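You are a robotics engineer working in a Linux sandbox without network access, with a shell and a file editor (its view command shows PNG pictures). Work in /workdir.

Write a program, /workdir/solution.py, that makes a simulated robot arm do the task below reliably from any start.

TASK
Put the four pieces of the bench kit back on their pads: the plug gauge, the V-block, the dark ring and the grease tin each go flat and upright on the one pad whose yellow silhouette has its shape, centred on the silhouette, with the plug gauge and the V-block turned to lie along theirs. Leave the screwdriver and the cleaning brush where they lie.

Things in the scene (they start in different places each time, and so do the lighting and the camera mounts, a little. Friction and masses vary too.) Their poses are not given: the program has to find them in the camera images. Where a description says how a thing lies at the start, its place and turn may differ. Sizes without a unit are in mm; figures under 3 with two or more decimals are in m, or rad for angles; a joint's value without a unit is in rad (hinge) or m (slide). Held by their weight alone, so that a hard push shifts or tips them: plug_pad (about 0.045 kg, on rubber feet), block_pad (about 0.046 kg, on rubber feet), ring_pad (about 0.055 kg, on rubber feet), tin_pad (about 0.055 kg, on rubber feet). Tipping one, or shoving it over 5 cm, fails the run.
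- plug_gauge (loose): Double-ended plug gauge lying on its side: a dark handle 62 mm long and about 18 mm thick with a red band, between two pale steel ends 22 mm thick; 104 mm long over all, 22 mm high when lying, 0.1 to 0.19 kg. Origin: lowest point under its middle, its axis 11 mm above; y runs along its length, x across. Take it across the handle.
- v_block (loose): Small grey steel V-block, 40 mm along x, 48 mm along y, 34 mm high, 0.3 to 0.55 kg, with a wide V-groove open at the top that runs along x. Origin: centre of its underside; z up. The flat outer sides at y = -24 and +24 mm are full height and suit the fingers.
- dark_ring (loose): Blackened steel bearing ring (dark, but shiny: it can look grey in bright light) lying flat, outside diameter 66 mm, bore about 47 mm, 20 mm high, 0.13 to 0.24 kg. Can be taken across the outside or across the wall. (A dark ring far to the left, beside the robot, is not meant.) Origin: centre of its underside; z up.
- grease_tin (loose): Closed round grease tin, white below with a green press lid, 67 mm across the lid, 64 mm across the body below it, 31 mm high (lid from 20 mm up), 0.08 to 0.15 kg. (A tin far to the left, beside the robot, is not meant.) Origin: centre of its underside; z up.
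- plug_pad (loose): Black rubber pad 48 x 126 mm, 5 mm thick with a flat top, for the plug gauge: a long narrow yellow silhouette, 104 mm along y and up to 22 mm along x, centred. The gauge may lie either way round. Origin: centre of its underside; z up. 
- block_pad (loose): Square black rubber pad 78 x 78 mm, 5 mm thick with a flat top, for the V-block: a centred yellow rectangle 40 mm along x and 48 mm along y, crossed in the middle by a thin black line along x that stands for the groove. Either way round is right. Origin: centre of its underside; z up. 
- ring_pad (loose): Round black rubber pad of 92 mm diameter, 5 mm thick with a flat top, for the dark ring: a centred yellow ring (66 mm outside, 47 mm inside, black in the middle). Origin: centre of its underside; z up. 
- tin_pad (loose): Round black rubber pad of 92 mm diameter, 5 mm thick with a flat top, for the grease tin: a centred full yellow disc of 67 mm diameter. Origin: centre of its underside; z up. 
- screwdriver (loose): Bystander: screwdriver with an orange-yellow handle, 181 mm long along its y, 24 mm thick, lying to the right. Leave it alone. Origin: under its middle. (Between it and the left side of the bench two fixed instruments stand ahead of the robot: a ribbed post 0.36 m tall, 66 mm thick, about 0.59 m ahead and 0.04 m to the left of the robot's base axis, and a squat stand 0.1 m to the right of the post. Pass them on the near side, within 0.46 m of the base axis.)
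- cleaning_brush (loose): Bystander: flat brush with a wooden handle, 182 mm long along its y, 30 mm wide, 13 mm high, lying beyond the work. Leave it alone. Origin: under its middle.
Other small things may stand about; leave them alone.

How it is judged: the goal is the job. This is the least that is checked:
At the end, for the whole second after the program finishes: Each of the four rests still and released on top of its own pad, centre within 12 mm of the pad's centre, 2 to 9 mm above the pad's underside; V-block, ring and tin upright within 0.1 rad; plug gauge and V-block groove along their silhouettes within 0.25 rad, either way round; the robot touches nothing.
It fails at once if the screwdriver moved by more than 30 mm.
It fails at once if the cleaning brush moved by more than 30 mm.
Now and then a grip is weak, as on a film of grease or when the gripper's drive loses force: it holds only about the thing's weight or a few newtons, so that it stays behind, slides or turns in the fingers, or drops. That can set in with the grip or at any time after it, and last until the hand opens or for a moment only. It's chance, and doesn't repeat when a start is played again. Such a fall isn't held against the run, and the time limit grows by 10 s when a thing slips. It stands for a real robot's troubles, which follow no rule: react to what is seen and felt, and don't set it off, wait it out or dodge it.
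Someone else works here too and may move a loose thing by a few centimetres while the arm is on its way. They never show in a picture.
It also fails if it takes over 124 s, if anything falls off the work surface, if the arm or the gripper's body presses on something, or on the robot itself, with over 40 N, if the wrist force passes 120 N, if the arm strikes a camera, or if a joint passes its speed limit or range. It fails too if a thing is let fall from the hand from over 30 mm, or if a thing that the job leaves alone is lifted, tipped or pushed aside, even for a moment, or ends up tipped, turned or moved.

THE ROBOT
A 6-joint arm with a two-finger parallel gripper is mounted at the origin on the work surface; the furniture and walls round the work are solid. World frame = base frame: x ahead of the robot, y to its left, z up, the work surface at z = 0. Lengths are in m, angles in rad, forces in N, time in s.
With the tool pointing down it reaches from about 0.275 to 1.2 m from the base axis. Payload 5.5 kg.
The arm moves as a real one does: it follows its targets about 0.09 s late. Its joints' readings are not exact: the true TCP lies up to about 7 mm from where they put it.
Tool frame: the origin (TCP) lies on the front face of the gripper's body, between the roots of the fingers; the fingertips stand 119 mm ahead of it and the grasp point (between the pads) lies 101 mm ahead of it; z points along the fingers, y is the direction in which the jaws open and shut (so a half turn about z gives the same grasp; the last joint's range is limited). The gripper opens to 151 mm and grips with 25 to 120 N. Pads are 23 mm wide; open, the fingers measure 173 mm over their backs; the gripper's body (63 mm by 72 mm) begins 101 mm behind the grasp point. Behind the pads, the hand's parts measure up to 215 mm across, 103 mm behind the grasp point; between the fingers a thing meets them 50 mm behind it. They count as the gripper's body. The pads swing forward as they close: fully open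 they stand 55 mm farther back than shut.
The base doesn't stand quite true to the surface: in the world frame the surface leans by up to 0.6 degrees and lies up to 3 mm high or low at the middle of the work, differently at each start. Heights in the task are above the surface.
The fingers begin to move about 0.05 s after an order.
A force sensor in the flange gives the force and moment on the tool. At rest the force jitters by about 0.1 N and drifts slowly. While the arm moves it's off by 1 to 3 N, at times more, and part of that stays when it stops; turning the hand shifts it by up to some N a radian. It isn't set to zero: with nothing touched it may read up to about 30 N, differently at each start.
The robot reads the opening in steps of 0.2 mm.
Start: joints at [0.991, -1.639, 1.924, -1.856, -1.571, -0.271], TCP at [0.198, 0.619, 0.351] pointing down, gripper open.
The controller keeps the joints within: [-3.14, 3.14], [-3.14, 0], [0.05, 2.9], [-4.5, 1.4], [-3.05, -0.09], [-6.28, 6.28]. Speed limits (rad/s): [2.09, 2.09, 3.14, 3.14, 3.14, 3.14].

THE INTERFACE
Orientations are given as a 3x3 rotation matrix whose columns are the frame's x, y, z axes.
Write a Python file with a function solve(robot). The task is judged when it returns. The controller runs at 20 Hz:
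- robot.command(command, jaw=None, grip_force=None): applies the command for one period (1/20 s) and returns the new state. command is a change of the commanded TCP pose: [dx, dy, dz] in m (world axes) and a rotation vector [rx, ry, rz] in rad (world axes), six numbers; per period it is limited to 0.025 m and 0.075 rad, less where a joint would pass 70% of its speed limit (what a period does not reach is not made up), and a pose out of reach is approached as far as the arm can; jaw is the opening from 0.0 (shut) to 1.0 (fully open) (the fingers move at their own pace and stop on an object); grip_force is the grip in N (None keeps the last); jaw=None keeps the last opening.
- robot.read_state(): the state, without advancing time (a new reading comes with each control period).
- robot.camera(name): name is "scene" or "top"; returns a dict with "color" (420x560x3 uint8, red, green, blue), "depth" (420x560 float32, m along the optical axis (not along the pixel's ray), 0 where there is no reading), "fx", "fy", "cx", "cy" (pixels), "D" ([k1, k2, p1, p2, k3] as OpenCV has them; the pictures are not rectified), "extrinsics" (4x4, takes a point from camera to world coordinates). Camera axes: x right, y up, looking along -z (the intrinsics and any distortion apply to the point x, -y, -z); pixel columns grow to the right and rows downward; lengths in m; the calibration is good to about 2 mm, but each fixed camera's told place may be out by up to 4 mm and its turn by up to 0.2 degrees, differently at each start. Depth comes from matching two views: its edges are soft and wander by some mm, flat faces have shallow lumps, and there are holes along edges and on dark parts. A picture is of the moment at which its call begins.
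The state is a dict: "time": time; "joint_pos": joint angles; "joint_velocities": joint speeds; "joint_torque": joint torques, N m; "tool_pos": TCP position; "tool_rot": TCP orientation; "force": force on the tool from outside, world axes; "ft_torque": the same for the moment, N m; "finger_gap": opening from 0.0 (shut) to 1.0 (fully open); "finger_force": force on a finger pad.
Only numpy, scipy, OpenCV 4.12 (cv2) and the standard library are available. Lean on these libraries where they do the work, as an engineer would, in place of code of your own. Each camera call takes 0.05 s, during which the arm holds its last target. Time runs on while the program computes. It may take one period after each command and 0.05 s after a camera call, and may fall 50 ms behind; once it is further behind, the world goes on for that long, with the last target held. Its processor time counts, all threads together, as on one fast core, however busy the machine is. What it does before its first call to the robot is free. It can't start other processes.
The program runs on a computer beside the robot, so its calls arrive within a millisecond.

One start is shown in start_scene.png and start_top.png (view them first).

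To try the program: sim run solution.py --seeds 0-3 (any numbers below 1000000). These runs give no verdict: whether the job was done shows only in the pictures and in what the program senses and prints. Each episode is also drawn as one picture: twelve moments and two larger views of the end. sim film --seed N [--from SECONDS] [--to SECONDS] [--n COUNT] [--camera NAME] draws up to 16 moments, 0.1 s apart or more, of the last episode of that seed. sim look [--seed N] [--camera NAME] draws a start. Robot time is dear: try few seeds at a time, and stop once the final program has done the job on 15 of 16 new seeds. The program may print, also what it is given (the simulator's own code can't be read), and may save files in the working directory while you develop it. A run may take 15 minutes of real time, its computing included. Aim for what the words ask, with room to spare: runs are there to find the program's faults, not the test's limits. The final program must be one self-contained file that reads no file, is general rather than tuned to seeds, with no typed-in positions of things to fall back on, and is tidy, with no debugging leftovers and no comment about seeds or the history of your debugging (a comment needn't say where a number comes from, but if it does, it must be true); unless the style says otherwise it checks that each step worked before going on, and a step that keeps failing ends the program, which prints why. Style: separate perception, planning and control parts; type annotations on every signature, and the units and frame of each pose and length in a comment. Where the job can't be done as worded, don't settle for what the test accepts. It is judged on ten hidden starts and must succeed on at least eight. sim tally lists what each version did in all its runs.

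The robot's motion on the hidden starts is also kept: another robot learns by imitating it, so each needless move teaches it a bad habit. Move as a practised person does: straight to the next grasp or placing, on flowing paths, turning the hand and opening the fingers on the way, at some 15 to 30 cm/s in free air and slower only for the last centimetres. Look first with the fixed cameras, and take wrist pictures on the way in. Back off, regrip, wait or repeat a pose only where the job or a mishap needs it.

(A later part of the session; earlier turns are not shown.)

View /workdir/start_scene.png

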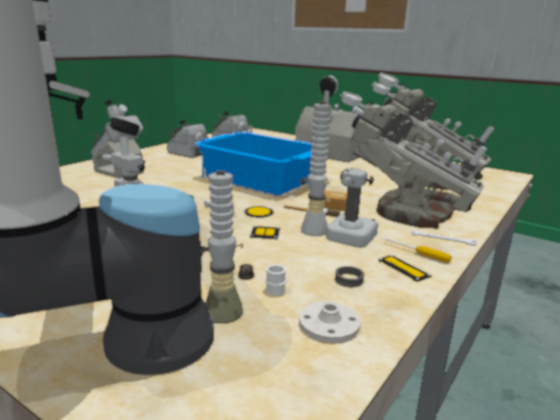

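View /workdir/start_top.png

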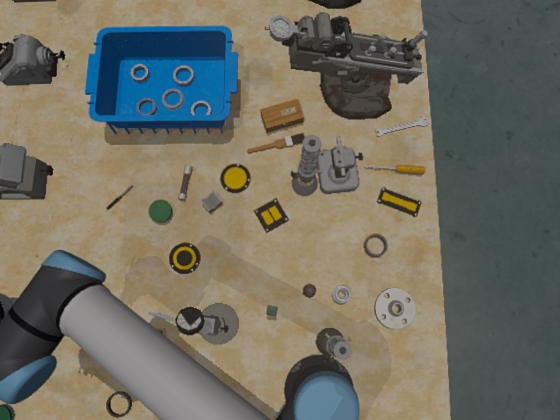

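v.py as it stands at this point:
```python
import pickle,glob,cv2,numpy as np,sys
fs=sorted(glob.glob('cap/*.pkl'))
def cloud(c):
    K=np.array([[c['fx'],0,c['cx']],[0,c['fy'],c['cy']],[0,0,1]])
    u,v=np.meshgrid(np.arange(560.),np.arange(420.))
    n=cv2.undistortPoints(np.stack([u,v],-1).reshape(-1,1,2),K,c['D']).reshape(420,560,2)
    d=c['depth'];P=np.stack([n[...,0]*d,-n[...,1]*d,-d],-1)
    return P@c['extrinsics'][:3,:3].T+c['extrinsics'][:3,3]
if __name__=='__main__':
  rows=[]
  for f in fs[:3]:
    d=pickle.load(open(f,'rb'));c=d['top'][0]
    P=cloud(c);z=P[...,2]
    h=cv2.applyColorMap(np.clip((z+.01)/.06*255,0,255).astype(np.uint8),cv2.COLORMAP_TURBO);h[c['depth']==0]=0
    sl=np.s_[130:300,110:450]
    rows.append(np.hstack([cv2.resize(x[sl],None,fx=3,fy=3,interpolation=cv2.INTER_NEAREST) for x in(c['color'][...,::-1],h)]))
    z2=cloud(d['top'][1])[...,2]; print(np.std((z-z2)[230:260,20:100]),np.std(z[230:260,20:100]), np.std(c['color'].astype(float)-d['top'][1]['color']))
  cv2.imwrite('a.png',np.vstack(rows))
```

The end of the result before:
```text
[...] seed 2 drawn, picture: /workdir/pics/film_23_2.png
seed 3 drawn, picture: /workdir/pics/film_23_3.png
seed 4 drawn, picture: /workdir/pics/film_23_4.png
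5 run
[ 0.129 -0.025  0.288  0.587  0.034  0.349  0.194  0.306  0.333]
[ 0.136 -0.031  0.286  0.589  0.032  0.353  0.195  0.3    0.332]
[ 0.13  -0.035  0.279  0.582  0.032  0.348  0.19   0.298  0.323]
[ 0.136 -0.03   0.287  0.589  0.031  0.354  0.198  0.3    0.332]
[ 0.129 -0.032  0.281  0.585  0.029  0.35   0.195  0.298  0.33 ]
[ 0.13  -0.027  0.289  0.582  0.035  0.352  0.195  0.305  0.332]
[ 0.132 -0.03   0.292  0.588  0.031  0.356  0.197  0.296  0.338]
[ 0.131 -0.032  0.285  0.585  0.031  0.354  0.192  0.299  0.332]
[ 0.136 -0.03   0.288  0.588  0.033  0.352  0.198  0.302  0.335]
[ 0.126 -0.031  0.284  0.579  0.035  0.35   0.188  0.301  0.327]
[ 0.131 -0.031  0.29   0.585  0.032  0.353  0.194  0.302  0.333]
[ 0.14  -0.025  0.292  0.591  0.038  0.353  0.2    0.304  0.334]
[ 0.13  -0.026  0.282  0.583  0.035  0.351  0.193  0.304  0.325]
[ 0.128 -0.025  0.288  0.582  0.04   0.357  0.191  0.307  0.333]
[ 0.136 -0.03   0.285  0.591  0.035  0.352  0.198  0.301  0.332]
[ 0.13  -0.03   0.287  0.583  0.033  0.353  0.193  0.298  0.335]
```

```bash
cd /workdir; cat > v4.py <<'E'
from v import *
np.set_printoptions(precision=4,suppress=True,linewidth=150)
def K(c):return np.array([[c['fx'],0,c['cx']],[0,c['fy'],c['cy']],[0,0,1]])
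def rays(c,uv):
    n=cv2.undistortPoints(uv.reshape(-1,1,2).astype(float),K(c),c['D']).reshape(-1,2)
    return np.c_[n[:,0],-n[:,1],-np.ones(len(n))]@c['extrinsics'][:3,:3].T
crops=[]
for f in sorted(glob.glob('e3_*.pkl')):
    log,pics,T=pickle.load(open(f,'rb'))
    c=pics[0][2];P=cloud(c);m=(c['depth']>0)&(P[...,0]>.25)&(P[...,0]<.73)&(P[...,1]>-.3)&(P[...,1]<.7)&(abs(P[...,2])<.02)
    Q=P[m];k=np.ones(len(Q),bool)
    for _ in range(4):
        A=np.c_[Q[:,:2],np.ones(len(Q))];w=np.linalg.lstsq(A[k],Q[k,2],rcond=None)[0];r=Q[:,2]-A@w;k=abs(r)<2*r[k].std()+.001
    print(f,'plane',w,'robot-cam z',np.array([t[2]-.119-w@[t[0],t[1],1] for t in T])*1000)
    for tt in(3.3,13.7):print(tt,[s['tool_pos'] for p,s in log if s['time']>=tt][0])
    for name,s,c,_ in pics[1:]:
        P=cloud(c);col=c['color'].astype(float);tp=s['tool_pos']
        blue=(col[...,2]>1.25*col[...,0])&(col[...,2]>60)&(col[...,0]>.35*col[...,2])
        near=(np.hypot(P[...,0]-tp[0],P[...,1]-tp[1])<.025)&(c['depth']>0)&blue
        if near.sum()<20:print(name,'none');continue
        z=np.median(P[near,2])
        n,l=cv2.connectedComponents(blue.astype(np.uint8));mk=(l==np.bincount(l[near]).argmax())
        v,u=np.nonzero(mk);R=rays(c,np.c_[u,v]);o=c['extrinsics'][:3,3];xy=(o+R*((tp[2]+.328-o[2])/R[:,2:]))[:,:2]
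        print(name,tp,'dz %.1f'%((z-tp[2])*1000),'dxy',(xy.mean(0)-tp[:2])*1000,'r',np.sqrt(np.linalg.eigvalsh(np.cov(xy.T)))*2000)
        u0,v0=int(u.mean()),int(v.mean())
        if u0>40:crops.append(cv2.resize(c['color'][v0-40:v0+40,u0-40:u0+40,::-1],None,fx=3,fy=3))
    
cv2.imwrite('a.png',np.vstack([np.hstack(crops[i:i+7]) for i in range(0,len(crops)-6,7)]))
for p,s in log[-29:]:print(s['time'],p[1].round(4),s['tool_pos'][1].round(4),s['force'].round(1))
E
python3 v4.py
```

View /workdir/a.png

```text
e3_1799217366670972956.pkl plane [ 0.0075 -0.0003 -0.01  ] robot-cam z [8.4293 9.1216 6.4493]
3.3 [0.4201 0.6001 0.1777]
13.7 [0.6561 0.5061 0.2   ]
a [0.42 0.6  0.2 ] dz 327.4 dxy [ -2.9803 -14.0257] r [39.9778 45.4791]
b [0.67 0.52 0.2 ] dz 327.2 dxy [-6.9846 -7.9887] r [42.1407 46.6657]
c [0.45 0.3  0.2 ] dz 328.5 dxy [-6.0544 -5.5298] r [43.2415 45.8841]
d [0.325 0.09  0.2  ] dz 328.5 dxy [-4.6136 -0.8016] r [44.3993 44.8699]
e [ 0.44 -0.15  0.2 ] dz 329.1 dxy [-3.9557  2.5154] r [43.3973 45.7053]
mv [ 0.4401 -0.0557  0.2   ] dz 329.3 dxy [-4.8776  1.9194] r [43.6924 44.9261]
mv [0.4401 0.0163 0.2   ] dz 329.7 dxy [-5.1473  0.4757] r [43.8982 45.1621]
e3_1799217368262211454.pkl plane [-0.0008  0.0055  0.0004] robot-cam z [5.3107 5.8226 5.2206]
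3.3 [0.4201 0.6001 0.1777]
13.7 [0.5229 0.3729 0.2001]
a [0.42 0.6  0.2 ] dz 330.9 dxy [  1.2067 -11.0097] r [40.5439 45.4906]
b [0.67 0.52 0.2 ] dz 329.2 dxy [-2.6269 -6.2758] r [42.5292 46.349 ]
c [0.45 0.3  0.2 ] dz 330.5 dxy [-2.9122 -3.3739] r [43.3882 45.4313]
d [0.325 0.09  0.2  ] dz 330.0 dxy [-2.2455  1.9336] r [44.2026 45.2318]
e [ 0.44 -0.15  0.2 ] dz 329.3 dxy [-2.6871  4.902 ] r [43.5922 45.4943]
mv [ 0.4401 -0.0557  0.2   ] dz 330.0 dxy [-3.2035  4.244 ] r [43.43   45.1495]
mv [0.4401 0.0163 0.2   ] dz 329.6 dxy [-3.2032  2.8315] r [43.9994 45.    ]
e3_1799217368514321264.pkl plane [-0.0075  0.0018  0.0027] robot-cam z [2.9852 3.3303 4.1503]
3.3 [0.4201 0.6001 0.1777]
13.7 [0.6561 0.5061 0.2   ]
a [0.42 0.6  0.2 ] dz 330.3 dxy [ -3.1565 -19.523 ] r [29.0201 44.8443]
b [0.67 0.52 0.2 ] dz 329.9 dxy [-9.1758 -3.655 ] r [41.9459 46.3273]
c [0.45 0.3  0.2 ] dz 330.0 dxy [-8.2889 -0.9306] r [43.2119 45.2949]
d [0.325 0.09  0.2  ] dz 328.9 dxy [-6.9515  4.8156] r [44.1653 44.6298]
e [ 0.44 -0.15  0.2 ] dz 328.1 dxy [-7.5197  9.2713] r [43.1833 45.1805]
mv [ 0.4401 -0.0557  0.2   ] dz 328.9 dxy [-8.2052  7.9969] r [43.1303 44.6996]
mv [0.4401 0.0163 0.2   ] dz 329.1 dxy [-8.2968  6.2617] r [43.555  44.5215]
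e3_1799217368728212697.pkl plane [ 0.0037  0.0076 -0.0009] robot-cam z [0.7289 0.584  1.081 ]
3.3 [0.4201 0.6001 0.1778]
13.7 [0.5931 0.443  0.2   ]
a [0.42 0.6  0.2 ] dz 333.5 dxy [-0.2589 -8.9867] r [39.1199 44.8163]
b [0.67 0.52 0.2 ] dz 333.0 dxy [-2.6289 -4.395 ] r [42.3681 46.3505]
c [0.45 0.3  0.2 ] dz 333.3 dxy [-3.0791 -2.6116] r [43.2627 44.9504]
d [0.325 0.09  0.2  ] dz 332.9 dxy [-1.976  1.592] r [44.6134 44.919 ]
e [ 0.44 -0.15  0.2 ] dz 333.4 dxy [-2.581   5.0928] r [43.276  45.2471]
mv [ 0.4401 -0.0557  0.2   ] dz 332.7 dxy [-3.296   3.0184] r [43.4113 44.9803]
mv [0.4401 0.0163 0.2   ] dz 333.7 dxy [-3.333   1.8517] r [43.7866 44.5106]
e3_1799217396608966379.pkl plane [-0.009  -0.0025  0.0041] robot-cam z [7.1375 8.1744 6.407 ]
3.3 [0.4201 0.6001 0.1777]
13.7 [0.6042 0.4542 0.2   ]
a [0.42 0.6  0.2 ] dz 326.0 dxy [ -4.0525 -21.4018] r [30.5781 45.782 ]
b [0.67 0.52 0.2 ] dz 326.2 dxy [-10.0395  -8.5207] r [42.2277 46.1542]
c [0.45 0.3  0.2 ] dz 326.8 dxy [-9.3885 -3.9519] r [43.0113 45.1946]
d [0.325 0.09  0.2  ] dz 326.3 dxy [-8.12    2.8358] r [44.3645 44.6407]
e [ 0.44 -0.15  0.2 ] dz 327.1 dxy [-9.6784  7.0317] r [43.2386 45.2593]
mv [ 0.4401 -0.0557  0.2   ] dz 326.2 dxy [-10.0783   5.9701] r [43.1779 44.8556]
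mv [0.4401 0.0163 0.2   ] dz 326.9 dxy [-9.9351  4.0295] r [43.9221 44.7168]
23.5 -0.147 -0.1498 [-19.9  -3.2  -5.6]
23.55 -0.141 -0.1482 [-19.2  -4.   -6.3]
23.6 -0.132 -0.1441 [-19.3  -5.1  -7. ]
23.65 -0.12 -0.137 [-19.5  -5.5  -6.7]
23.7 -0.108 -0.1272 [-18.9  -3.8  -5.8]
23.75 -0.096 -0.1157 [-19.   -2.5  -5.6]
23.8 -0.084 -0.1038 [-18.4  -4.2  -4.8]
23.85 -0.072 -0.0917 [-18.1  -2.7  -5.4]
23.9 -0.06 -0.0797 [-17.9  -3.   -6.3]
23.95 -0.048 -0.0677 [-18.3  -4.1  -6.8]
24.0 -0.036 -0.0557 [-19.2  -2.7  -5.9]
24.1 -0.024 -0.0376 [-18.4  -4.9  -6.3]
24.15 -0.012 -0.0298 [-18.1  -4.6  -5.8]
24.2 0.0 -0.0193 [-18.5  -3.4  -6.7]
24.25 0.012 -0.0077 [-18.3  -2.4  -7. ]
24.3 0.024 0.0043 [-19.   -3.   -6.1]
24.35 0.036 0.0163 [-17.9  -3.4  -7.4]
24.45 0.048 0.0344 [-19.   -5.   -7.3]
24.5 0.06 0.0422 [-18.3  -4.1  -6.8]
24.55 0.072 0.0527 [-19.2  -3.   -6.4]
24.6 0.084 0.0643 [-18.9  -1.6  -7.4]
24.65 0.093 0.0761 [-18.9  -0.2  -6.4]
24.7 0.099 0.0864 [-18.5   0.5  -6.5]
24.75 0.102 0.0943 [-17.8  -0.1  -6.7]
24.8 0.102 0.0992 [-18.9  -0.2  -6.2]
24.85 0.102 0.1014 [-19.   -1.9  -5.8]
24.9 0.102 0.102 [-19.3  -2.3  -6.4]
24.95 0.102 0.1021 [-19.4  -2.6  -6.5]
25.0 0.102 0.1021 [-19.6  -2.7  -6. ]
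```

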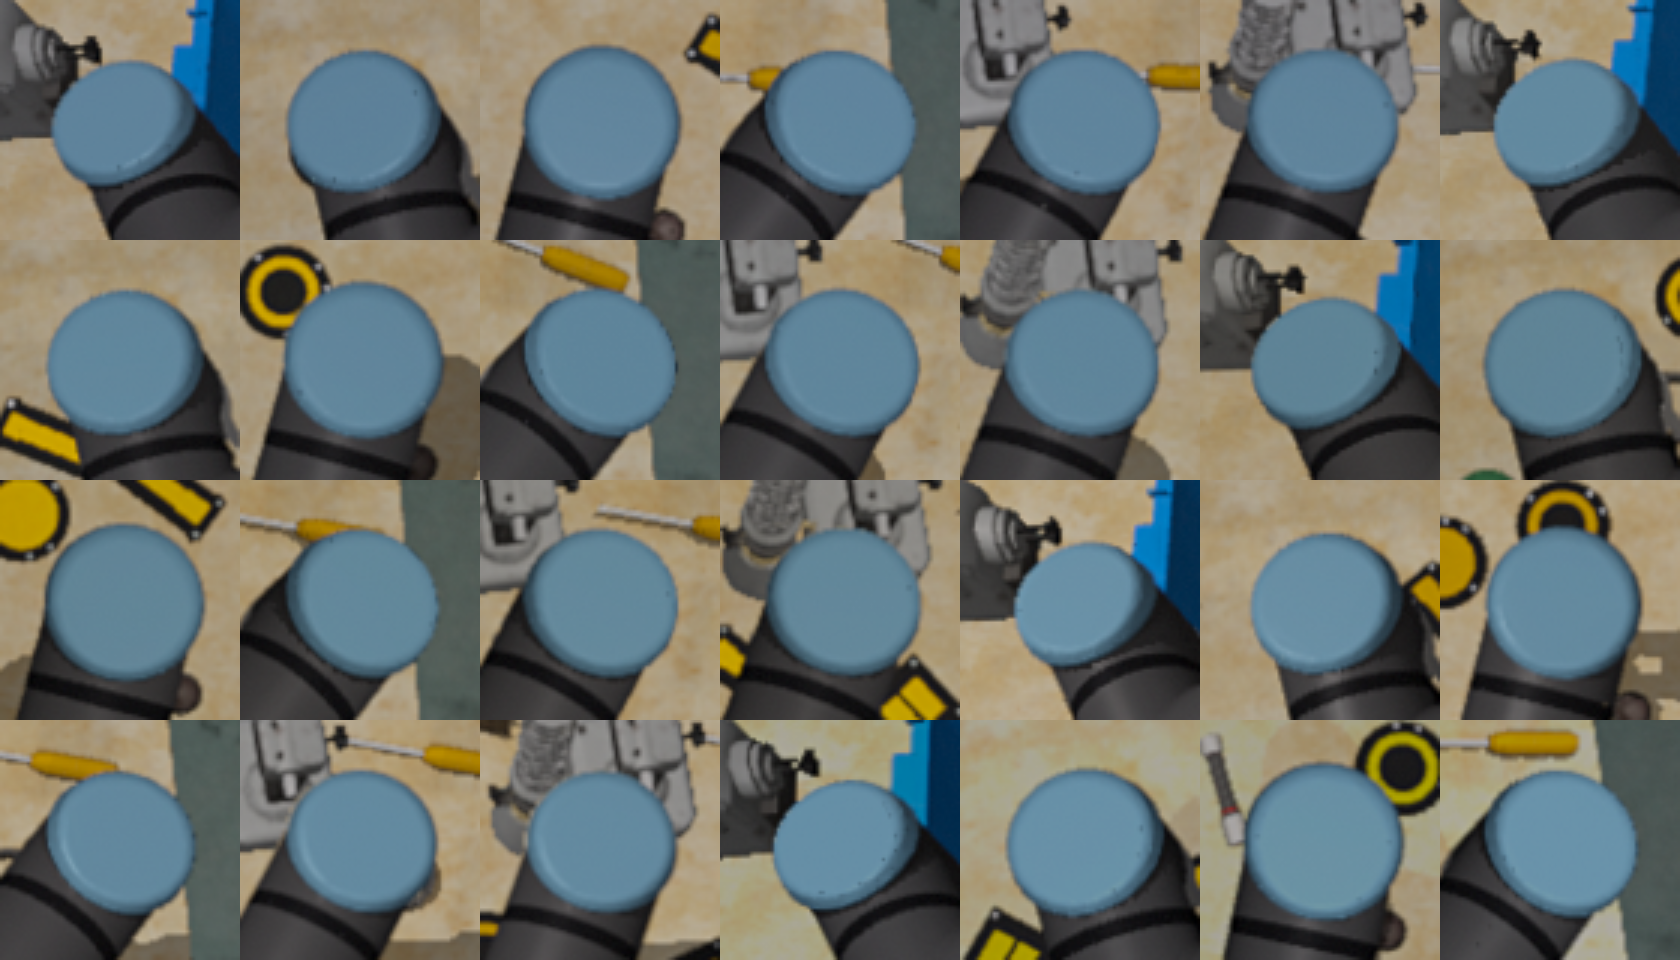

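```bash
cd /workdir; cat > v5.py <<'E'
from v import *
rows=[]
for i in(1,5,6,9,13,15):
    c=pickle.load(open(fs[i],'rb'))['top'][0];col=c['color'][130:300,130:450].astype('f')+2
    n=col/np.median(col.reshape(-1,3),0)
    b=np.log(n[...,2]/np.sqrt(n[...,0]*n[...,1]));r=np.log(n[...,0]/n[...,1]);L=n[...,1]
    cm=lambda x,a,b:cv2.applyColorMap(np.clip((x-a)/(b-a)*255,0,255).astype(np.uint8),cv2.COLORMAP_TURBO)
    rows.append(cv2.resize(np.hstack([cm(b,-.5,.5),cm(r,-.3,.3),cm(L,0,1.2)]),None,fx=2,fy=2,interpolation=0));print(np.median(col.reshape(-1,3),0))
cv2.imwrite('a.png',np.vstack(rows))
E
python3 v5.py
```

View /workdir/a.png

```text
[168. 149. 117.]
[164. 156. 123.]
[146. 135. 107.]
[159. 141. 111.]
[172. 152. 120.]
[162. 155. 122.]
```

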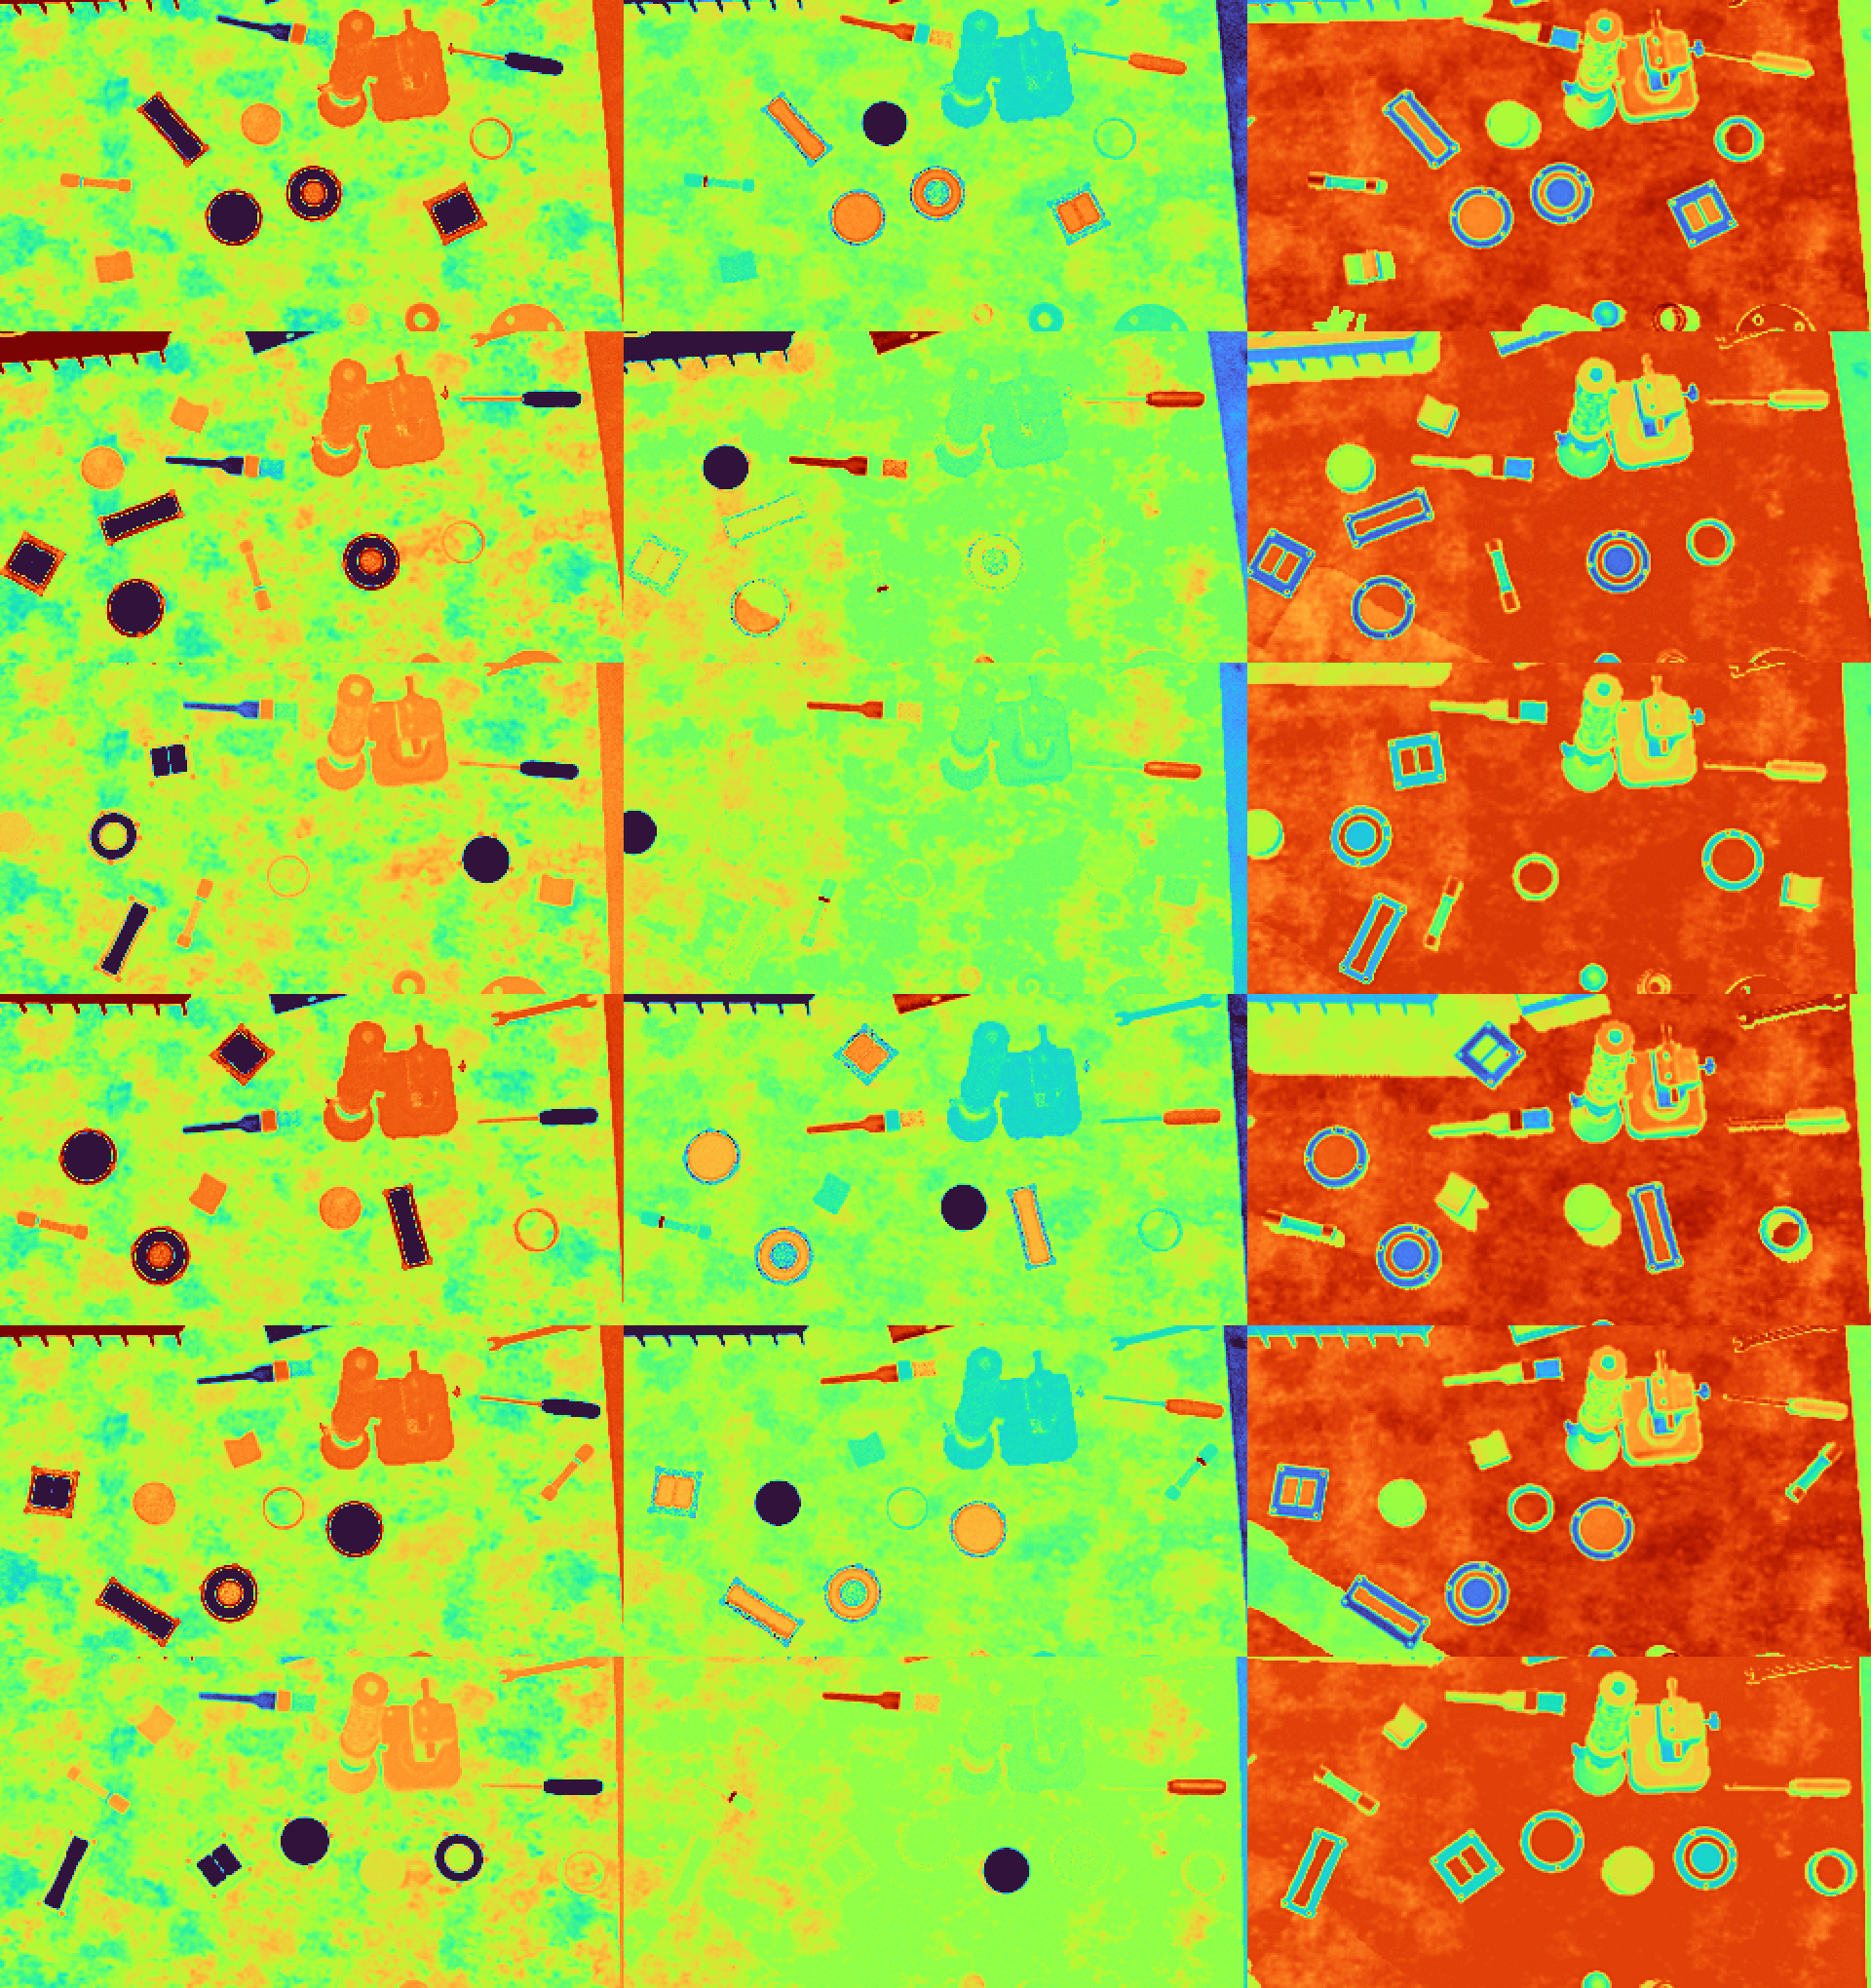

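```bash
cd /workdir; cat > v6.py <<'E'
from v import *
np.set_printoptions(precision=2,suppress=True,linewidth=150)
def K(c):return np.array([[c['fx'],0,c['cx']],[0,c['fy'],c['cy']],[0,0,1]])
def rays(c,uv):
    n=cv2.undistortPoints(uv.reshape(-1,1,2).astype(float),K(c),c['D']).reshape(-1,2)
    return np.c_[n[:,0],-n[:,1],-np.ones(len(n))]@c['extrinsics'][:3,:3].T
A=[];b=[]
for k,f in enumerate(sorted(glob.glob('e3_*.pkl'))):
    log,pics,T=pickle.load(open(f,'rb'))
    for name,s,c,_ in pics[2:]:
        P=cloud(c);col=c['color'].astype(float);tp=s['tool_pos']
        blue=(col[...,2]>1.25*col[...,0])&(col[...,2]>60)&(col[...,0]>.35*col[...,2])
        near=(np.hypot(P[...,0]-tp[0],P[...,1]-tp[1])<.025)&(c['depth']>0)&blue
        z=np.median(P[near,2])
        n,l=cv2.connectedComponents(blue.astype(np.uint8));mk=(l==np.bincount(l[near]).argmax())
        v,u=np.nonzero(mk);R=rays(c,np.c_[u,v]);o=c['extrinsics'][:3,3];xy=(o+R*((z-o[2])/R[:,2:]))[:,:2].mean(0)
        sl=(xy-o[:2])/(o[2]-z);q=s['joint_pos'][0];e=np.array([np.cos(q),np.sin(q)])
        for i in(0,1):
            r=np.zeros(12);r[2*k+i]=1;r[10]=sl[i];r[11]=e[i];A.append(r);b.append((xy-tp[:2])[i]*1000)
A=np.array(A);b=np.array(b)
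for n in(11,12):
    w=np.linalg.lstsq(A[:,:n],b,rcond=None)[0];print(w,np.std(b-A[:,:n]@w))
log,_=pickle.load(open('e1.pkl','rb'));g=np.array([s['finger_gap']*151 for p,s in log]);print(np.diff(g)[abs(np.diff(g))>.5][:110])
E
python3 v6.py
```

```text
[ -1.52  -1.18   0.53   0.69  -4.92   3.9   -0.26   0.99  -5.73   1.33 -14.49] 1.2395995515362799
[ 2.92 -2.68  5.03 -0.67 -0.23  2.46  4.13 -0.58 -1.03 -0.08 -5.81 -7.54] 0.6487570862114665
[-4.49 -5.73 -6.48 -7.23 -8.23 -8.98 -9.97 -8.48 -1.    6.48  7.98  7.98  7.98  7.73  7.23  6.23  5.49  3.24 -4.49 -5.73 -6.48 -7.23 -8.23 -8.98
 -9.97 -8.48 -1.   -6.23 -7.98 -7.98 -7.98 -7.98 -6.48 -6.48 -7.98 -7.98 -7.98 -7.98 -6.48  6.48  7.73  8.23  7.98  7.98  7.98  7.98  7.98  7.98
  8.23  7.98  3.99 -6.23 -7.98 -7.98 -7.98 -7.98 -8.23 -7.98 -7.98 -7.98 -7.98 -7.98 -3.99  6.48  7.73  8.23  7.98  7.98  7.98  7.98  7.98  3.99
  6.48  7.98  7.98  7.98  7.98  7.98  7.23  0.75]
```

```bash
cd /workdir; cat > solution.py <<'E'
"""Put the four pieces of the bench kit back on their pads.

Lengths are in m, angles in rad, forces in N and times in s. Frames:
  robot frame   the base frame, as the joint readings give it;
  camera world  the base frame, as the top camera's calibration gives it (some mm off the former);
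  bench frame   x and y of the camera world, z the height above the work surface.
Perception and planning work in the bench frame; only the Arm converts to the robot frame.

A hand pose is the vector [x, y, z, yaw, pitch, roll, gap]: the point where the shut fingertips
meet (bench frame), the heading of the jaw axis, the lean about the jaw axis, the lean about the
level axis square to it, and the opening.
"""
from __future__ import annotations

import itertools
from collections import deque
from dataclasses import dataclass, field
from typing import Any, Callable, Iterator

import cv2
import numpy as np
from scipy.interpolate import BSpline
from scipy.spatial.transform import Rotation

cv2.setNumThreads(1)

Array = np.ndarray
Shape = Callable[[Array, Array], Array]  # signed distance (m) to an outline, in the thing's frame
YAW, PITCH, ROLL, GAP = 3, 4, 5, 6       # places in a hand pose


class JobError(Exception):
    """The job cannot go on; the message says why."""


# ======================================================================================
# The kit and the robot
# ======================================================================================

def box(half_x: float, half_y: float) -> Shape:
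    """Centred rectangle with the given half sides (m)."""
    def distance(x: Array, y: Array) -> Array:
        dx, dy = np.abs(x) - half_x, np.abs(y) - half_y
        return np.hypot(np.maximum(dx, 0), np.maximum(dy, 0)) + np.minimum(np.maximum(dx, dy), 0)
    return distance


def disc(radius: float, bore: float = -1.0) -> Shape:
    """Centred disc, or ring if a bore radius is given (m)."""
    def distance(x: Array, y: Array) -> Array:
        r = np.hypot(x, y)
        return np.maximum(r - radius, bore - r)
    return distance


def gauge_shape(x: Array, y: Array) -> Array:
    """The plug gauge from above: a handle between two thicker ends (m, its own frame)."""
    return np.minimum(box(0.009, 0.031)(x, y), box(0.011, 0.0105)(x, np.abs(y) - 0.0415))


@dataclass(frozen=True)
class Grip:
    """One way to take a piece."""
    turn: float    # rad, the jaw axis in the piece's frame
    width: float   # m between the pads when held
    cost: float    # reluctance to use it


@dataclass(frozen=True)
class Model:
    """A piece and its pad. Lengths in m, heights above the piece's underside."""
    name: str
    shape: Shape                    # the piece from above, and so the pad's yellow silhouette
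    pad_shape: Shape
    half_size: tuple[float, float]  # along its x and y
    height: float
    seen_at: tuple[float, ...]      # heights of the slices that make its outline in a picture
    grips: tuple[Grip, ...]
    pinch_height: float             # where the pads bear on it
    tip_height: float               # lowest corner of the fingers while they hold it
    force: float                    # N of grip
    is_round: bool = False
    is_green: bool = False
    is_grooved: bool = False
    rolls: tuple[float, ...] = (0.0,)  # rad by which the first grip may be turned about the piece's y


KIT = (
    Model("plug gauge", gauge_shape, box(0.024, 0.063), (0.011, 0.052), 0.022, (0.011,),
          (Grip(0.0, 0.018, 0.0), Grip(np.pi / 2, 0.104, 8.0)), 0.011, 0.0035, 35.0,
          rolls=(0.0, -0.1, 0.1, -0.2, 0.2)),
    Model("V-block", box(0.020, 0.024), box(0.039, 0.039), (0.020, 0.024), 0.034, (0.0, 0.014, 0.028),
          (Grip(np.pi / 2, 0.048, 0.0), Grip(0.0, 0.040, 1.5)), 0.020, 0.007, 45.0, is_grooved=True),
    Model("dark ring", disc(0.033, 0.0235), disc(0.046), (0.033, 0.033), 0.020, (0.0, 0.01, 0.02),
          (Grip(0.0, 0.066, 0.0),), 0.013, 0.0045, 35.0, is_round=True),
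    Model("grease tin", disc(0.0335), disc(0.046), (0.0335, 0.0335), 0.031, (0.02, 0.031),
          (Grip(0.0, 0.067, 0.0),), 0.024, 0.009, 35.0, is_round=True, is_green=True),
)
PAD_HEIGHT = 0.005

# Arm (m).
SHOULDER_HEIGHT, UPPER_ARM, FOREARM = 0.1807, 0.6127, 0.5716
WRIST_SIDE, FOREARM_SIDE, WRIST_LINK = 0.1742, 0.039, 0.1199
TCP_TO_WRIST = 0.2805
TCP_TO_CAP = 0.3345        # to the top of the wrist's blue cap, back along the tool axis
BASE_YAW_MIN = -0.80       # rad; near -0.86 the shoulder meets the post that stands beside the base

# Hand (m).
TCP_TO_TIP, MAX_GAP, FINGER_LINK = 0.119, 0.151, 0.080
FINGER_HALF_WIDTH, FINGER_THICKNESS = 0.0115, 0.011


def wrap(angle: Array | float, period: float = 2 * np.pi) -> Array | float:
    """The angle (rad) brought within half a period of zero."""
    return (angle + period / 2) % period - period / 2


def setback(gap: Array | float) -> Array | float:
    """How much farther back (m) the fingertips stand at this opening (m) than when shut."""
    return FINGER_LINK - np.sqrt(FINGER_LINK ** 2 - (gap / 2) ** 2)


def orientation(poses: Array) -> Array:
    """Tool rotation matrices (n, 3, 3) of hand poses (n, 7)."""
    angles = np.c_[poses[:, YAW] - np.pi / 2, poses[:, PITCH] + np.pi, -poses[:, ROLL]]
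    return Rotation.from_euler("ZYX", angles).as_matrix()


def arm_points(tcp: Array, axis: Array) -> tuple[Array, Array]:
    """For TCPs and tool axes (n, 3): the first three joint angles (n, 3), and the wrist centre,
    wrist corner, forearm end and elbow (n, 4, 3) in the TCPs' frame."""
    wrist = tcp - TCP_TO_WRIST * axis
    reach = np.maximum(np.hypot(wrist[:, 0], wrist[:, 1]), WRIST_SIDE + 1e-3)
    base = np.arctan2(wrist[:, 1], wrist[:, 0]) - np.arcsin(WRIST_SIDE / reach)
    ahead = np.c_[np.cos(base), np.sin(base), np.zeros_like(base)]
    left = np.c_[-np.sin(base), np.cos(base), np.zeros_like(base)]
    link = np.cross(axis, left)
    corner = wrist - WRIST_LINK * link / np.linalg.norm(link, axis=1, keepdims=True)
    r, z = np.sum(corner * ahead, axis=1), corner[:, 2] - SHOULDER_HEIGHT
    bend = np.arccos(np.clip((r * r + z * z - UPPER_ARM ** 2 - FOREARM ** 2) / (2 * UPPER_ARM * FOREARM), -1, 1))
    lift = np.arctan2(z, r) + np.arctan2(FOREARM * np.sin(bend), UPPER_ARM + FOREARM * np.cos(bend))
    elbow = UPPER_ARM * np.cos(lift)[:, None] * ahead + FOREARM_SIDE * left
    elbow[:, 2] = SHOULDER_HEIGHT + UPPER_ARM * np.sin(lift)
    forearm_end = corner - (WRIST_SIDE - FOREARM_SIDE) * left
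    return np.c_[base, -lift, bend], np.stack([wrist, corner, forearm_end, elbow], axis=1)


# Balls along the arm: weights on (wrist centre, wrist corner, forearm end, elbow), then the radius (m).
ARM_BALLS = np.array(
    [[1, 0, 0, 0, 0.056], [0.5, 0.5, 0, 0, 0.047], [0, 1, 0, 0, 0.050], [-0.2, 1.2, 0, 0, 0.047],
     [0, 0.67, 0.33, 0, 0.047], [0, 0.33, 0.67, 0, 0.047], [0, 0, 1, 0, 0.048], [0, -0.2, 1.2, 0, 0.047]]
    + [[0, 0, 1 - t, t, 0.047] for t in np.linspace(0.08, 1, 12)])
# Balls along the hand's body: distance behind the TCP, radius (m).
BODY_BALLS = np.array([[0.02, 0.040], [0.06, 0.046], [0.10, 0.046], [0.14, 0.046], [0.18, 0.048], [0.23, 0.048]])
# Balls along a finger: distance outside the pad, distance behind the fingertip, radius (m).
FINGER_BALLS = np.array([[0.005, 0.012, 0.013], [0.006, 0.033, 0.014], [0.014, 0.062, 0.021]])


def robot_balls(tcp: Array, rot: Array, gap: Array) -> tuple[Array, Array, Array]:
    """Balls that cover hand, wrist and forearm for TCPs (n, 3), rotations (n, 3, 3) and openings (n):
    centres (n, m, 3) in the TCPs' frame, radii (m), and the first three joint angles (n, 3)."""
    side, axis = rot[:, None, :, 1], rot[:, None, :, 2]
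    joints, points = arm_points(tcp, rot[:, :, 2])
    body = tcp[:, None] - BODY_BALLS[:, :1] * axis
    across = (gap[:, None] / 2 + FINGER_BALLS[:, 0])[..., None] * side
    along = tcp[:, None] + (TCP_TO_TIP - setback(gap)[:, None] - FINGER_BALLS[:, 1])[..., None] * axis
    fingers = np.concatenate([along + across, along - across], axis=1)
    links = (fingers[:, [2, 5]] + body[:, :1]) / 2
    centres = np.concatenate([fingers, links, body, ARM_BALLS[:, :4] @ points], axis=1)
    radii = np.r_[FINGER_BALLS[:, 2], FINGER_BALLS[:, 2], 0.026, 0.026, BODY_BALLS[:, 1], ARM_BALLS[:, 4]]
    return centres, radii, joints


def pose_balls(poses: Array) -> tuple[Array, Array, Array]:
    """robot_balls for hand poses (n, 7), in the bench frame."""
    rot = orientation(poses)
    return robot_balls(poses[:, :3] - TCP_TO_TIP * rot[:, :, 2], rot, poses[:, GAP])


# ======================================================================================
# Perception
# ======================================================================================

# The map: the work surface from above (bench frame); rows run along x, columns along y.
MAP_ORIGIN, MAP_CELL, MAP_ROWS, MAP_COLS = np.array([0.16, -0.46]), 0.002, 330, 610
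SEARCH_CENTRE, SEARCH_HALF_SIZE = np.array([0.49, 0.15]), np.array([0.25, 0.53])
TEMPLATE_HALF_SIZE = 0.076
TALL = 0.06            # m; what stands higher is no part of the kit and hides it
GOOD_MATCH = 0.42      # least template contrast, 0 to 1, at which a thing counts as seen
ENOUGH_IN_VIEW = 0.6   # least share of a thing that must be in view to find it
WELL_IN_VIEW = 0.9


def ramp(value: Array, zero: float, one: float) -> Array:
    """0 at `zero`, 1 at `one`, linear between and flat beyond."""
    return np.clip((value - zero) / (one - zero), 0, 1)


@dataclass
class Thing:
    """What is believed about a piece or a pad."""
    model: Model
    is_pad: bool
    xy: Array = field(default_factory=lambda: np.full(2, np.nan))  # m, bench frame
    yaw: float = 0.0       # rad, of its x axis in the bench frame
    seen: bool = False     # the pose comes from a picture taken since the hand last touched it
    lost: bool = True      # it may be well away from the pose

    @property
    def name(self) -> str:
        return self.model.name + ("'s pad" if self.is_pad else "")

    def distance(self, x: Array, y: Array, shape: Shape | None = None) -> Array:
        """Signed distance (m) from points (bench frame) to its outline, or to another shape at its pose."""
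        shape = shape or (self.model.pad_shape if self.is_pad else self.model.shape)
        dx, dy, c, s = x - self.xy[0], y - self.xy[1], np.cos(self.yaw), np.sin(self.yaw)
        return shape(c * dx + s * dy, c * dy - s * dx)


@dataclass(frozen=True)
class Match:
    """Where a template fits best."""
    xy: Array        # m, bench frame
    yaw: float       # rad
    quality: float   # contrast over the part in view
    in_view: float   # share of the template that is not hidden

    @property
    def good(self) -> bool:
        return self.quality >= GOOD_MATCH and self.in_view >= ENOUGH_IN_VIEW


class Camera:
    """The top camera's geometry, the work surface's plane and its colour, from a first picture."""

    def __init__(self, picture: dict[str, Any]) -> None:
        self.matrix = np.array([[picture["fx"], 0, picture["cx"]], [0, picture["fy"], picture["cy"]], [0, 0, 1]])
        self.distortion = np.asarray(picture["D"], float)
        self.position = picture["extrinsics"][:3, 3]                # m, camera world
        self.rot = picture["extrinsics"][:3, :3] * [1, -1, -1]      # OpenCV's camera axes in the camera world
        rows, cols = picture["depth"].shape
        pixels = np.mgrid[:rows, :cols][::-1].reshape(2, -1).T.astype(np.float32)
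        flat = cv2.undistortPoints(pixels[:, None], self.matrix, self.distortion).reshape(rows, cols, 2)
        self.rays = (np.dstack([flat, np.ones((rows, cols))]) @ self.rot.T).astype(np.float32)  # per m of depth

        points = self.position + self.rays[::2, ::2] * picture["depth"][::2, ::2, None]
        bare = np.all(np.abs(points[..., :2] - SEARCH_CENTRE) < SEARCH_HALF_SIZE, axis=-1)
        bare &= np.abs(points[..., 2]) < 0.025
        if bare.sum() < 2000:
            raise JobError("the top camera does not show the work surface")
        design, z = np.c_[points[bare][:, :2], np.ones(bare.sum())], points[bare][:, 2]
        keep = np.ones(len(z), bool)
        for limit in (0.012, 0.008, 0.006, 0.006):
            self.plane = np.linalg.lstsq(design[keep], z[keep], rcond=None)[0]  # z = a x + b y + c, camera world
            keep = np.abs(z - design @ self.plane) < limit
        self.bench_colour = np.median(picture["color"][::2, ::2][bare][keep], axis=0).astype(np.float32)
        self.eye = self.position - [0, 0, self.surface(self.position[:2])]       # m, bench frame

        cell_to_world = np.array([[0, MAP_CELL, MAP_ORIGIN[0]], [MAP_CELL, 0, MAP_ORIGIN[1]], [0, 0, 1]])
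        to_world = np.vstack([cell_to_world[:2], self.plane @ cell_to_world])
        to_camera = self.rot.T @ (to_world - np.outer(self.position, [0, 0, 1]))
        self.lookup = cv2.initUndistortRectifyMap(self.matrix, self.distortion, np.linalg.inv(to_camera),
                                                  np.eye(3), (MAP_COLS, MAP_ROWS), cv2.CV_32FC1)
        row, col = np.mgrid[:MAP_ROWS, :MAP_COLS]
        self.bench_depth = (to_camera[2, 0] * col + to_camera[2, 1] * row + to_camera[2, 2]).astype(np.float32)
        self.map_x, self.map_y = MAP_ORIGIN[0] + MAP_CELL * row, MAP_ORIGIN[1] + MAP_CELL * col

    def surface(self, xy: Array) -> Array:
        """Height (m, camera world) of the work surface at points (..., 2)."""
        return xy @ self.plane[:2] + self.plane[2]

    def shadows(self, centres: Array, radii: Array) -> tuple[Array, Array]:
        """The circles of the work surface that balls hide from the camera (m, bench frame)."""
        scale = self.eye[2] / (self.eye[2] - centres[..., 2])
        slant = np.linalg.norm(centres - self.eye, axis=-1) / (self.eye[2] - centres[..., 2])
        return self.eye[:2] + (centres[..., :2] - self.eye[:2]) * scale[..., None], radii * scale * slant

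    def view_margin(self, poses: Array, xy: Array) -> Array:
        """For hand poses (n, 7), the radius (m) left in view round a point (bench frame)."""
        centres, radii = self.shadows(*pose_balls(poses)[:2])
        return np.min(np.linalg.norm(centres - xy, axis=-1) - radii, axis=1)

    def tall_points(self, picture: dict[str, Any]) -> Array:
        """Points (n, 3) that stand above the surface (m, bench frame), less the smear at depth edges."""
        depth = cv2.medianBlur(picture["depth"], 5)
        spread = cv2.morphologyEx(depth, cv2.MORPH_GRADIENT, np.ones((3, 3), np.uint8))
        points = (self.position + self.rays * depth[..., None])[(depth > 0) & (spread < 0.03)]
        points[:, 2] -= self.surface(points[:, :2])
        return points[points[:, 2] > 0.011]

    def wrist_offset(self, picture: dict[str, Any], state: dict[str, Any]) -> Array | None:
        """Robot frame minus camera world (m, 3), from the wrist's blue cap; None if that is not well in view."""
        axis = state["tool_rot"][:, 2]
        top = state["tool_pos"] - TCP_TO_CAP * axis
        sight = self.rot.T @ (top - self.position)
        if axis @ (top - self.position) < np.cos(0.65) * np.linalg.norm(sight):
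            return None
        u, v = cv2.projectPoints(sight[None], np.zeros(3), np.zeros(3), self.matrix, self.distortion)[0].ravel()
        half = int(0.062 * self.matrix[0, 0] / sight[2])
        window = np.s_[max(int(v) - half, 0):max(int(v) + half, 0), max(int(u) - half, 0):max(int(u) + half, 0)]
        colour, depth, rays = picture["color"][window].astype(np.float32), picture["depth"][window], self.rays[window]
        if depth.size < 2 * half * half:
            return None
        red, green, blue = colour[..., 0], colour[..., 1], colour[..., 2]
        cap = (blue > 1.25 * red) & (blue > 50) & (red > 0.35 * blue) & (blue > green)
        cap = cv2.morphologyEx(cap.astype(np.uint8), cv2.MORPH_OPEN, np.ones((5, 5), np.uint8)) > 0
        area = cap.sum() * (sight[2] / self.matrix[0, 0]) ** 2
        if not 0.0050 < area < 0.0075 or cap[[0, -1]].any() or cap[:, [0, -1]].any():
            return None
        # The cap slopes: the middle of its outline lies a little below its top and towards the base.
        base = state["joint_pos"][0]
        middle = top + 0.006 * axis - 0.0075 * np.array([np.cos(base), np.sin(base), 0])
        ray = rays[cap].mean(axis=0)
        points = self.position + rays[cap & (depth > 0)] * depth[cap & (depth > 0), None]
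        offset = np.zeros(3)
        for _ in range(2):
            offset = middle - self.position - ray * ((middle - offset - self.position) @ axis) / (ray @ axis)
            near = points + offset - top
            near = near[np.linalg.norm(np.cross(near, axis), axis=1) < 0.025]
            if len(near) < 50:
                return None
            offset = offset - axis * np.median(near @ axis)
        return offset if np.linalg.norm(offset) < 0.025 else None


class View:
    """One top picture laid out on the map as layers of evidence, each from 0 to 1."""

    def __init__(self, camera: Camera, picture: dict[str, Any], balls: tuple[Array, Array]) -> None:
        """`balls` are the centres and radii (m, bench frame) of the robot and its load."""
        self.camera = camera
        colour = cv2.remap(picture["color"], *camera.lookup, cv2.INTER_LINEAR).astype(np.float32)
        red, green, blue = (cv2.log((channel + 8) / (bench + 8))
                            for channel, bench in zip(cv2.split(colour), camera.bench_colour))
        depth = cv2.remap(picture["depth"], *camera.lookup, cv2.INTER_NEAREST)
        valid = (depth > 0).astype(np.float32)
        height = np.float32(camera.eye[2]) * (1 - depth / camera.bench_depth) * valid

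        hidden = cv2.dilate((height > TALL).astype(np.uint8), np.ones((7, 7), np.uint8))
        for centre, radius in zip(*camera.shadows(*balls)):
            row, col = (centre - MAP_ORIGIN) / MAP_CELL
            cv2.circle(hidden, (int(col), int(row)), int(radius / MAP_CELL), 1, -1)
        self.in_view = 1 - hidden.astype(np.float32)

        height = cv2.blur(np.clip(height, -0.01, TALL), (3, 3)) / np.maximum(cv2.blur(valid, (3, 3)), 0.1)
        self.brightness, self.coolness, self.redness = green, blue - (red + green) / 2, red - green
        yellow, lid = ramp(self.coolness, -0.35, -0.95), ramp(self.redness, -0.2, -0.6)
        steel = (ramp(green, -0.1, -0.45) + ramp(self.coolness, 0.0, 0.22)) / 2 * (1 - yellow) * (1 - lid)
        self.layers = {"yellow": yellow, "green": lid, "steel": steel, "black": ramp(green, -0.3, -1.1),
                       "raised": ramp(height, 0.002, 0.014), "ridge": ramp(height, 0.019, 0.033)}

    def discount_pad(self, pad: Thing) -> None:
        """Correct the steel layer on a pad: its rubber is not steel, and what covers its yellow is."""
        window = self.window(pad.xy, np.full(2, TEMPLATE_HALF_SIZE))
        x, y = self.camera.map_x[window], self.camera.map_y[window]
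        lean = PAD_HEIGHT * self.slope(pad.xy)
        edge = pad.distance(x - lean[0], y - lean[1])
        mark = pad.distance(x - lean[0], y - lean[1], pad.model.shape)
        rim = (edge < -0.003) & (mark > 0.004) & (self.in_view[window] > 0)
        if rim.sum() < 30:
            return
        rubber = float(np.percentile(self.brightness[window][rim], 40))
        uncovered = self.layers["yellow"][window]
        lighter = ramp(self.brightness[window], rubber + 0.15, rubber + 0.5) * ramp(self.coolness[window], -0.3, -0.05)
        on_pad = np.where(mark < -0.002, 1 - uncovered, np.where(edge < -0.003, lighter, 0))
        steel = self.layers["steel"][window]
        steel[edge < 0.003] = (on_pad * (1 - self.layers["green"][window]))[edge < 0.003]

    def clutter(self) -> Array:
        """Points (n, 3) of low things that only colour shows, such as thin handles (m, bench frame)."""
        odd = (self.coolness < -0.3) | (self.layers["steel"] > 0.75)
        odd = cv2.morphologyEx((odd * self.in_view).astype(np.uint8), cv2.MORPH_OPEN, np.ones((2, 2), np.uint8)) > 0
        return np.c_[self.camera.map_x[odd], self.camera.map_y[odd], np.full(odd.sum(), 0.009)]

    def slope(self, xy: Array) -> Array:
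        """How far (m per m of height) a point above xy (bench frame) is displaced on the map."""
        return (xy - self.camera.eye[:2]) / self.camera.eye[2]

    @staticmethod
    def window(xy: Array, half_size: Array) -> tuple[slice, slice]:
        """The map's cells within half_size (m, 2) of xy (bench frame)."""
        low = np.maximum(np.round((xy - half_size - MAP_ORIGIN) / MAP_CELL), 0).astype(int)
        high = np.maximum(np.round((xy + half_size - MAP_ORIGIN) / MAP_CELL) + 1, 0).astype(int)
        return np.s_[low[0]:high[0], low[1]:high[1]]

    def share_in_view(self, xy: Array, radius: float) -> float:
        """The share of the surface within about radius (m) of xy (bench frame) that is not hidden."""
        cells = self.in_view[self.window(xy, np.full(2, radius))]
        return float(cells.mean()) if cells.size else 0.0

    def fit(self, template: Template, xy: Array, half_size: Array, yaws: Array, step: int) -> Match:
        """The best fit within half_size (m) of xy (bench frame) over evenly spaced yaws, on every step-th cell."""
        rows, cols = self.window(xy, half_size + TEMPLATE_HALF_SIZE)
        window = np.s_[rows.start:rows.stop:step, cols.start:cols.stop:step]
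        in_view = self.in_view[window]
        kernels = [template.draw(yaw, self.slope(xy), step * MAP_CELL) for yaw in yaws]
        size = len(next(iter(kernels[0].values())))
        if min(in_view.shape) < size:
            return Match(xy, 0.0, 0.0, 0.0)
        images = {name: (self.layers[name][window] - 0.5) * in_view for name in kernels[0]}
        scores = np.array([sum(cv2.matchTemplate(images[name], kernel, cv2.TM_CCORR) for name, kernel in drawn.items())
                           for drawn in kernels])
        turn, row, col = np.unravel_index(np.argmax(scores), scores.shape)
        weight = sum(np.abs(kernel) for kernel in kernels[turn].values())
        share = float(np.sum(weight * in_view[row:row + size, col:col + size]) / weight.sum())
        cell = np.array([peak(scores[turn, :, col], row), peak(scores[turn, row], col)]) + size // 2
        yaw = np.interp(peak(scores.max(axis=(1, 2)), turn), np.arange(len(yaws)), yaws)
        return Match(MAP_ORIGIN + MAP_CELL * ([rows.start, cols.start] + step * cell), float(yaw),
                     float(scores[turn, row, col]) / max(share, 0.3), share)

    def refine(self, template: Template, xy: Array, yaw: float) -> Match:
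        """The exact pose of a thing known to be within some mm of xy (bench frame) and near this yaw."""
        yaws = np.zeros(1) if template.model.is_round else yaw + np.linspace(-0.16, 0.16, 5)
        return self.fit(template, xy, np.full(2, 0.014), yaws, 1)

    def search(self, template: Template, xy: Array, half_size: Array, yaw: float, yaw_range: float) -> Match:
        """The pose of a thing within half_size (m) of xy (bench frame) and yaw_range of yaw."""
        yaws = np.zeros(1) if template.model.is_round else yaw + np.arange(-yaw_range, yaw_range + 0.01, 0.2)
        rough = self.fit(template, xy, half_size, yaws, 2)
        return self.refine(template, rough.xy, rough.yaw)


def peak(values: Array, index: int) -> float:
    """The position of the maximum at index, refined by a parabola through its neighbours."""
    if not 0 < index < len(values) - 1:
        return float(index)
    before, at, after = values[index - 1:index + 2]
    return index + float((after - before) / max(2 * (2 * at - before - after), 1e-9))


@dataclass(frozen=True)
class Template:
    """How a piece or pad looks on the map: per layer, a region of evidence against a region without."""
    model: Model
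    is_pad: bool
    base: float = 0.0       # m, height of a piece's underside
    covered: bool = False   # a piece hides the pad's silhouette

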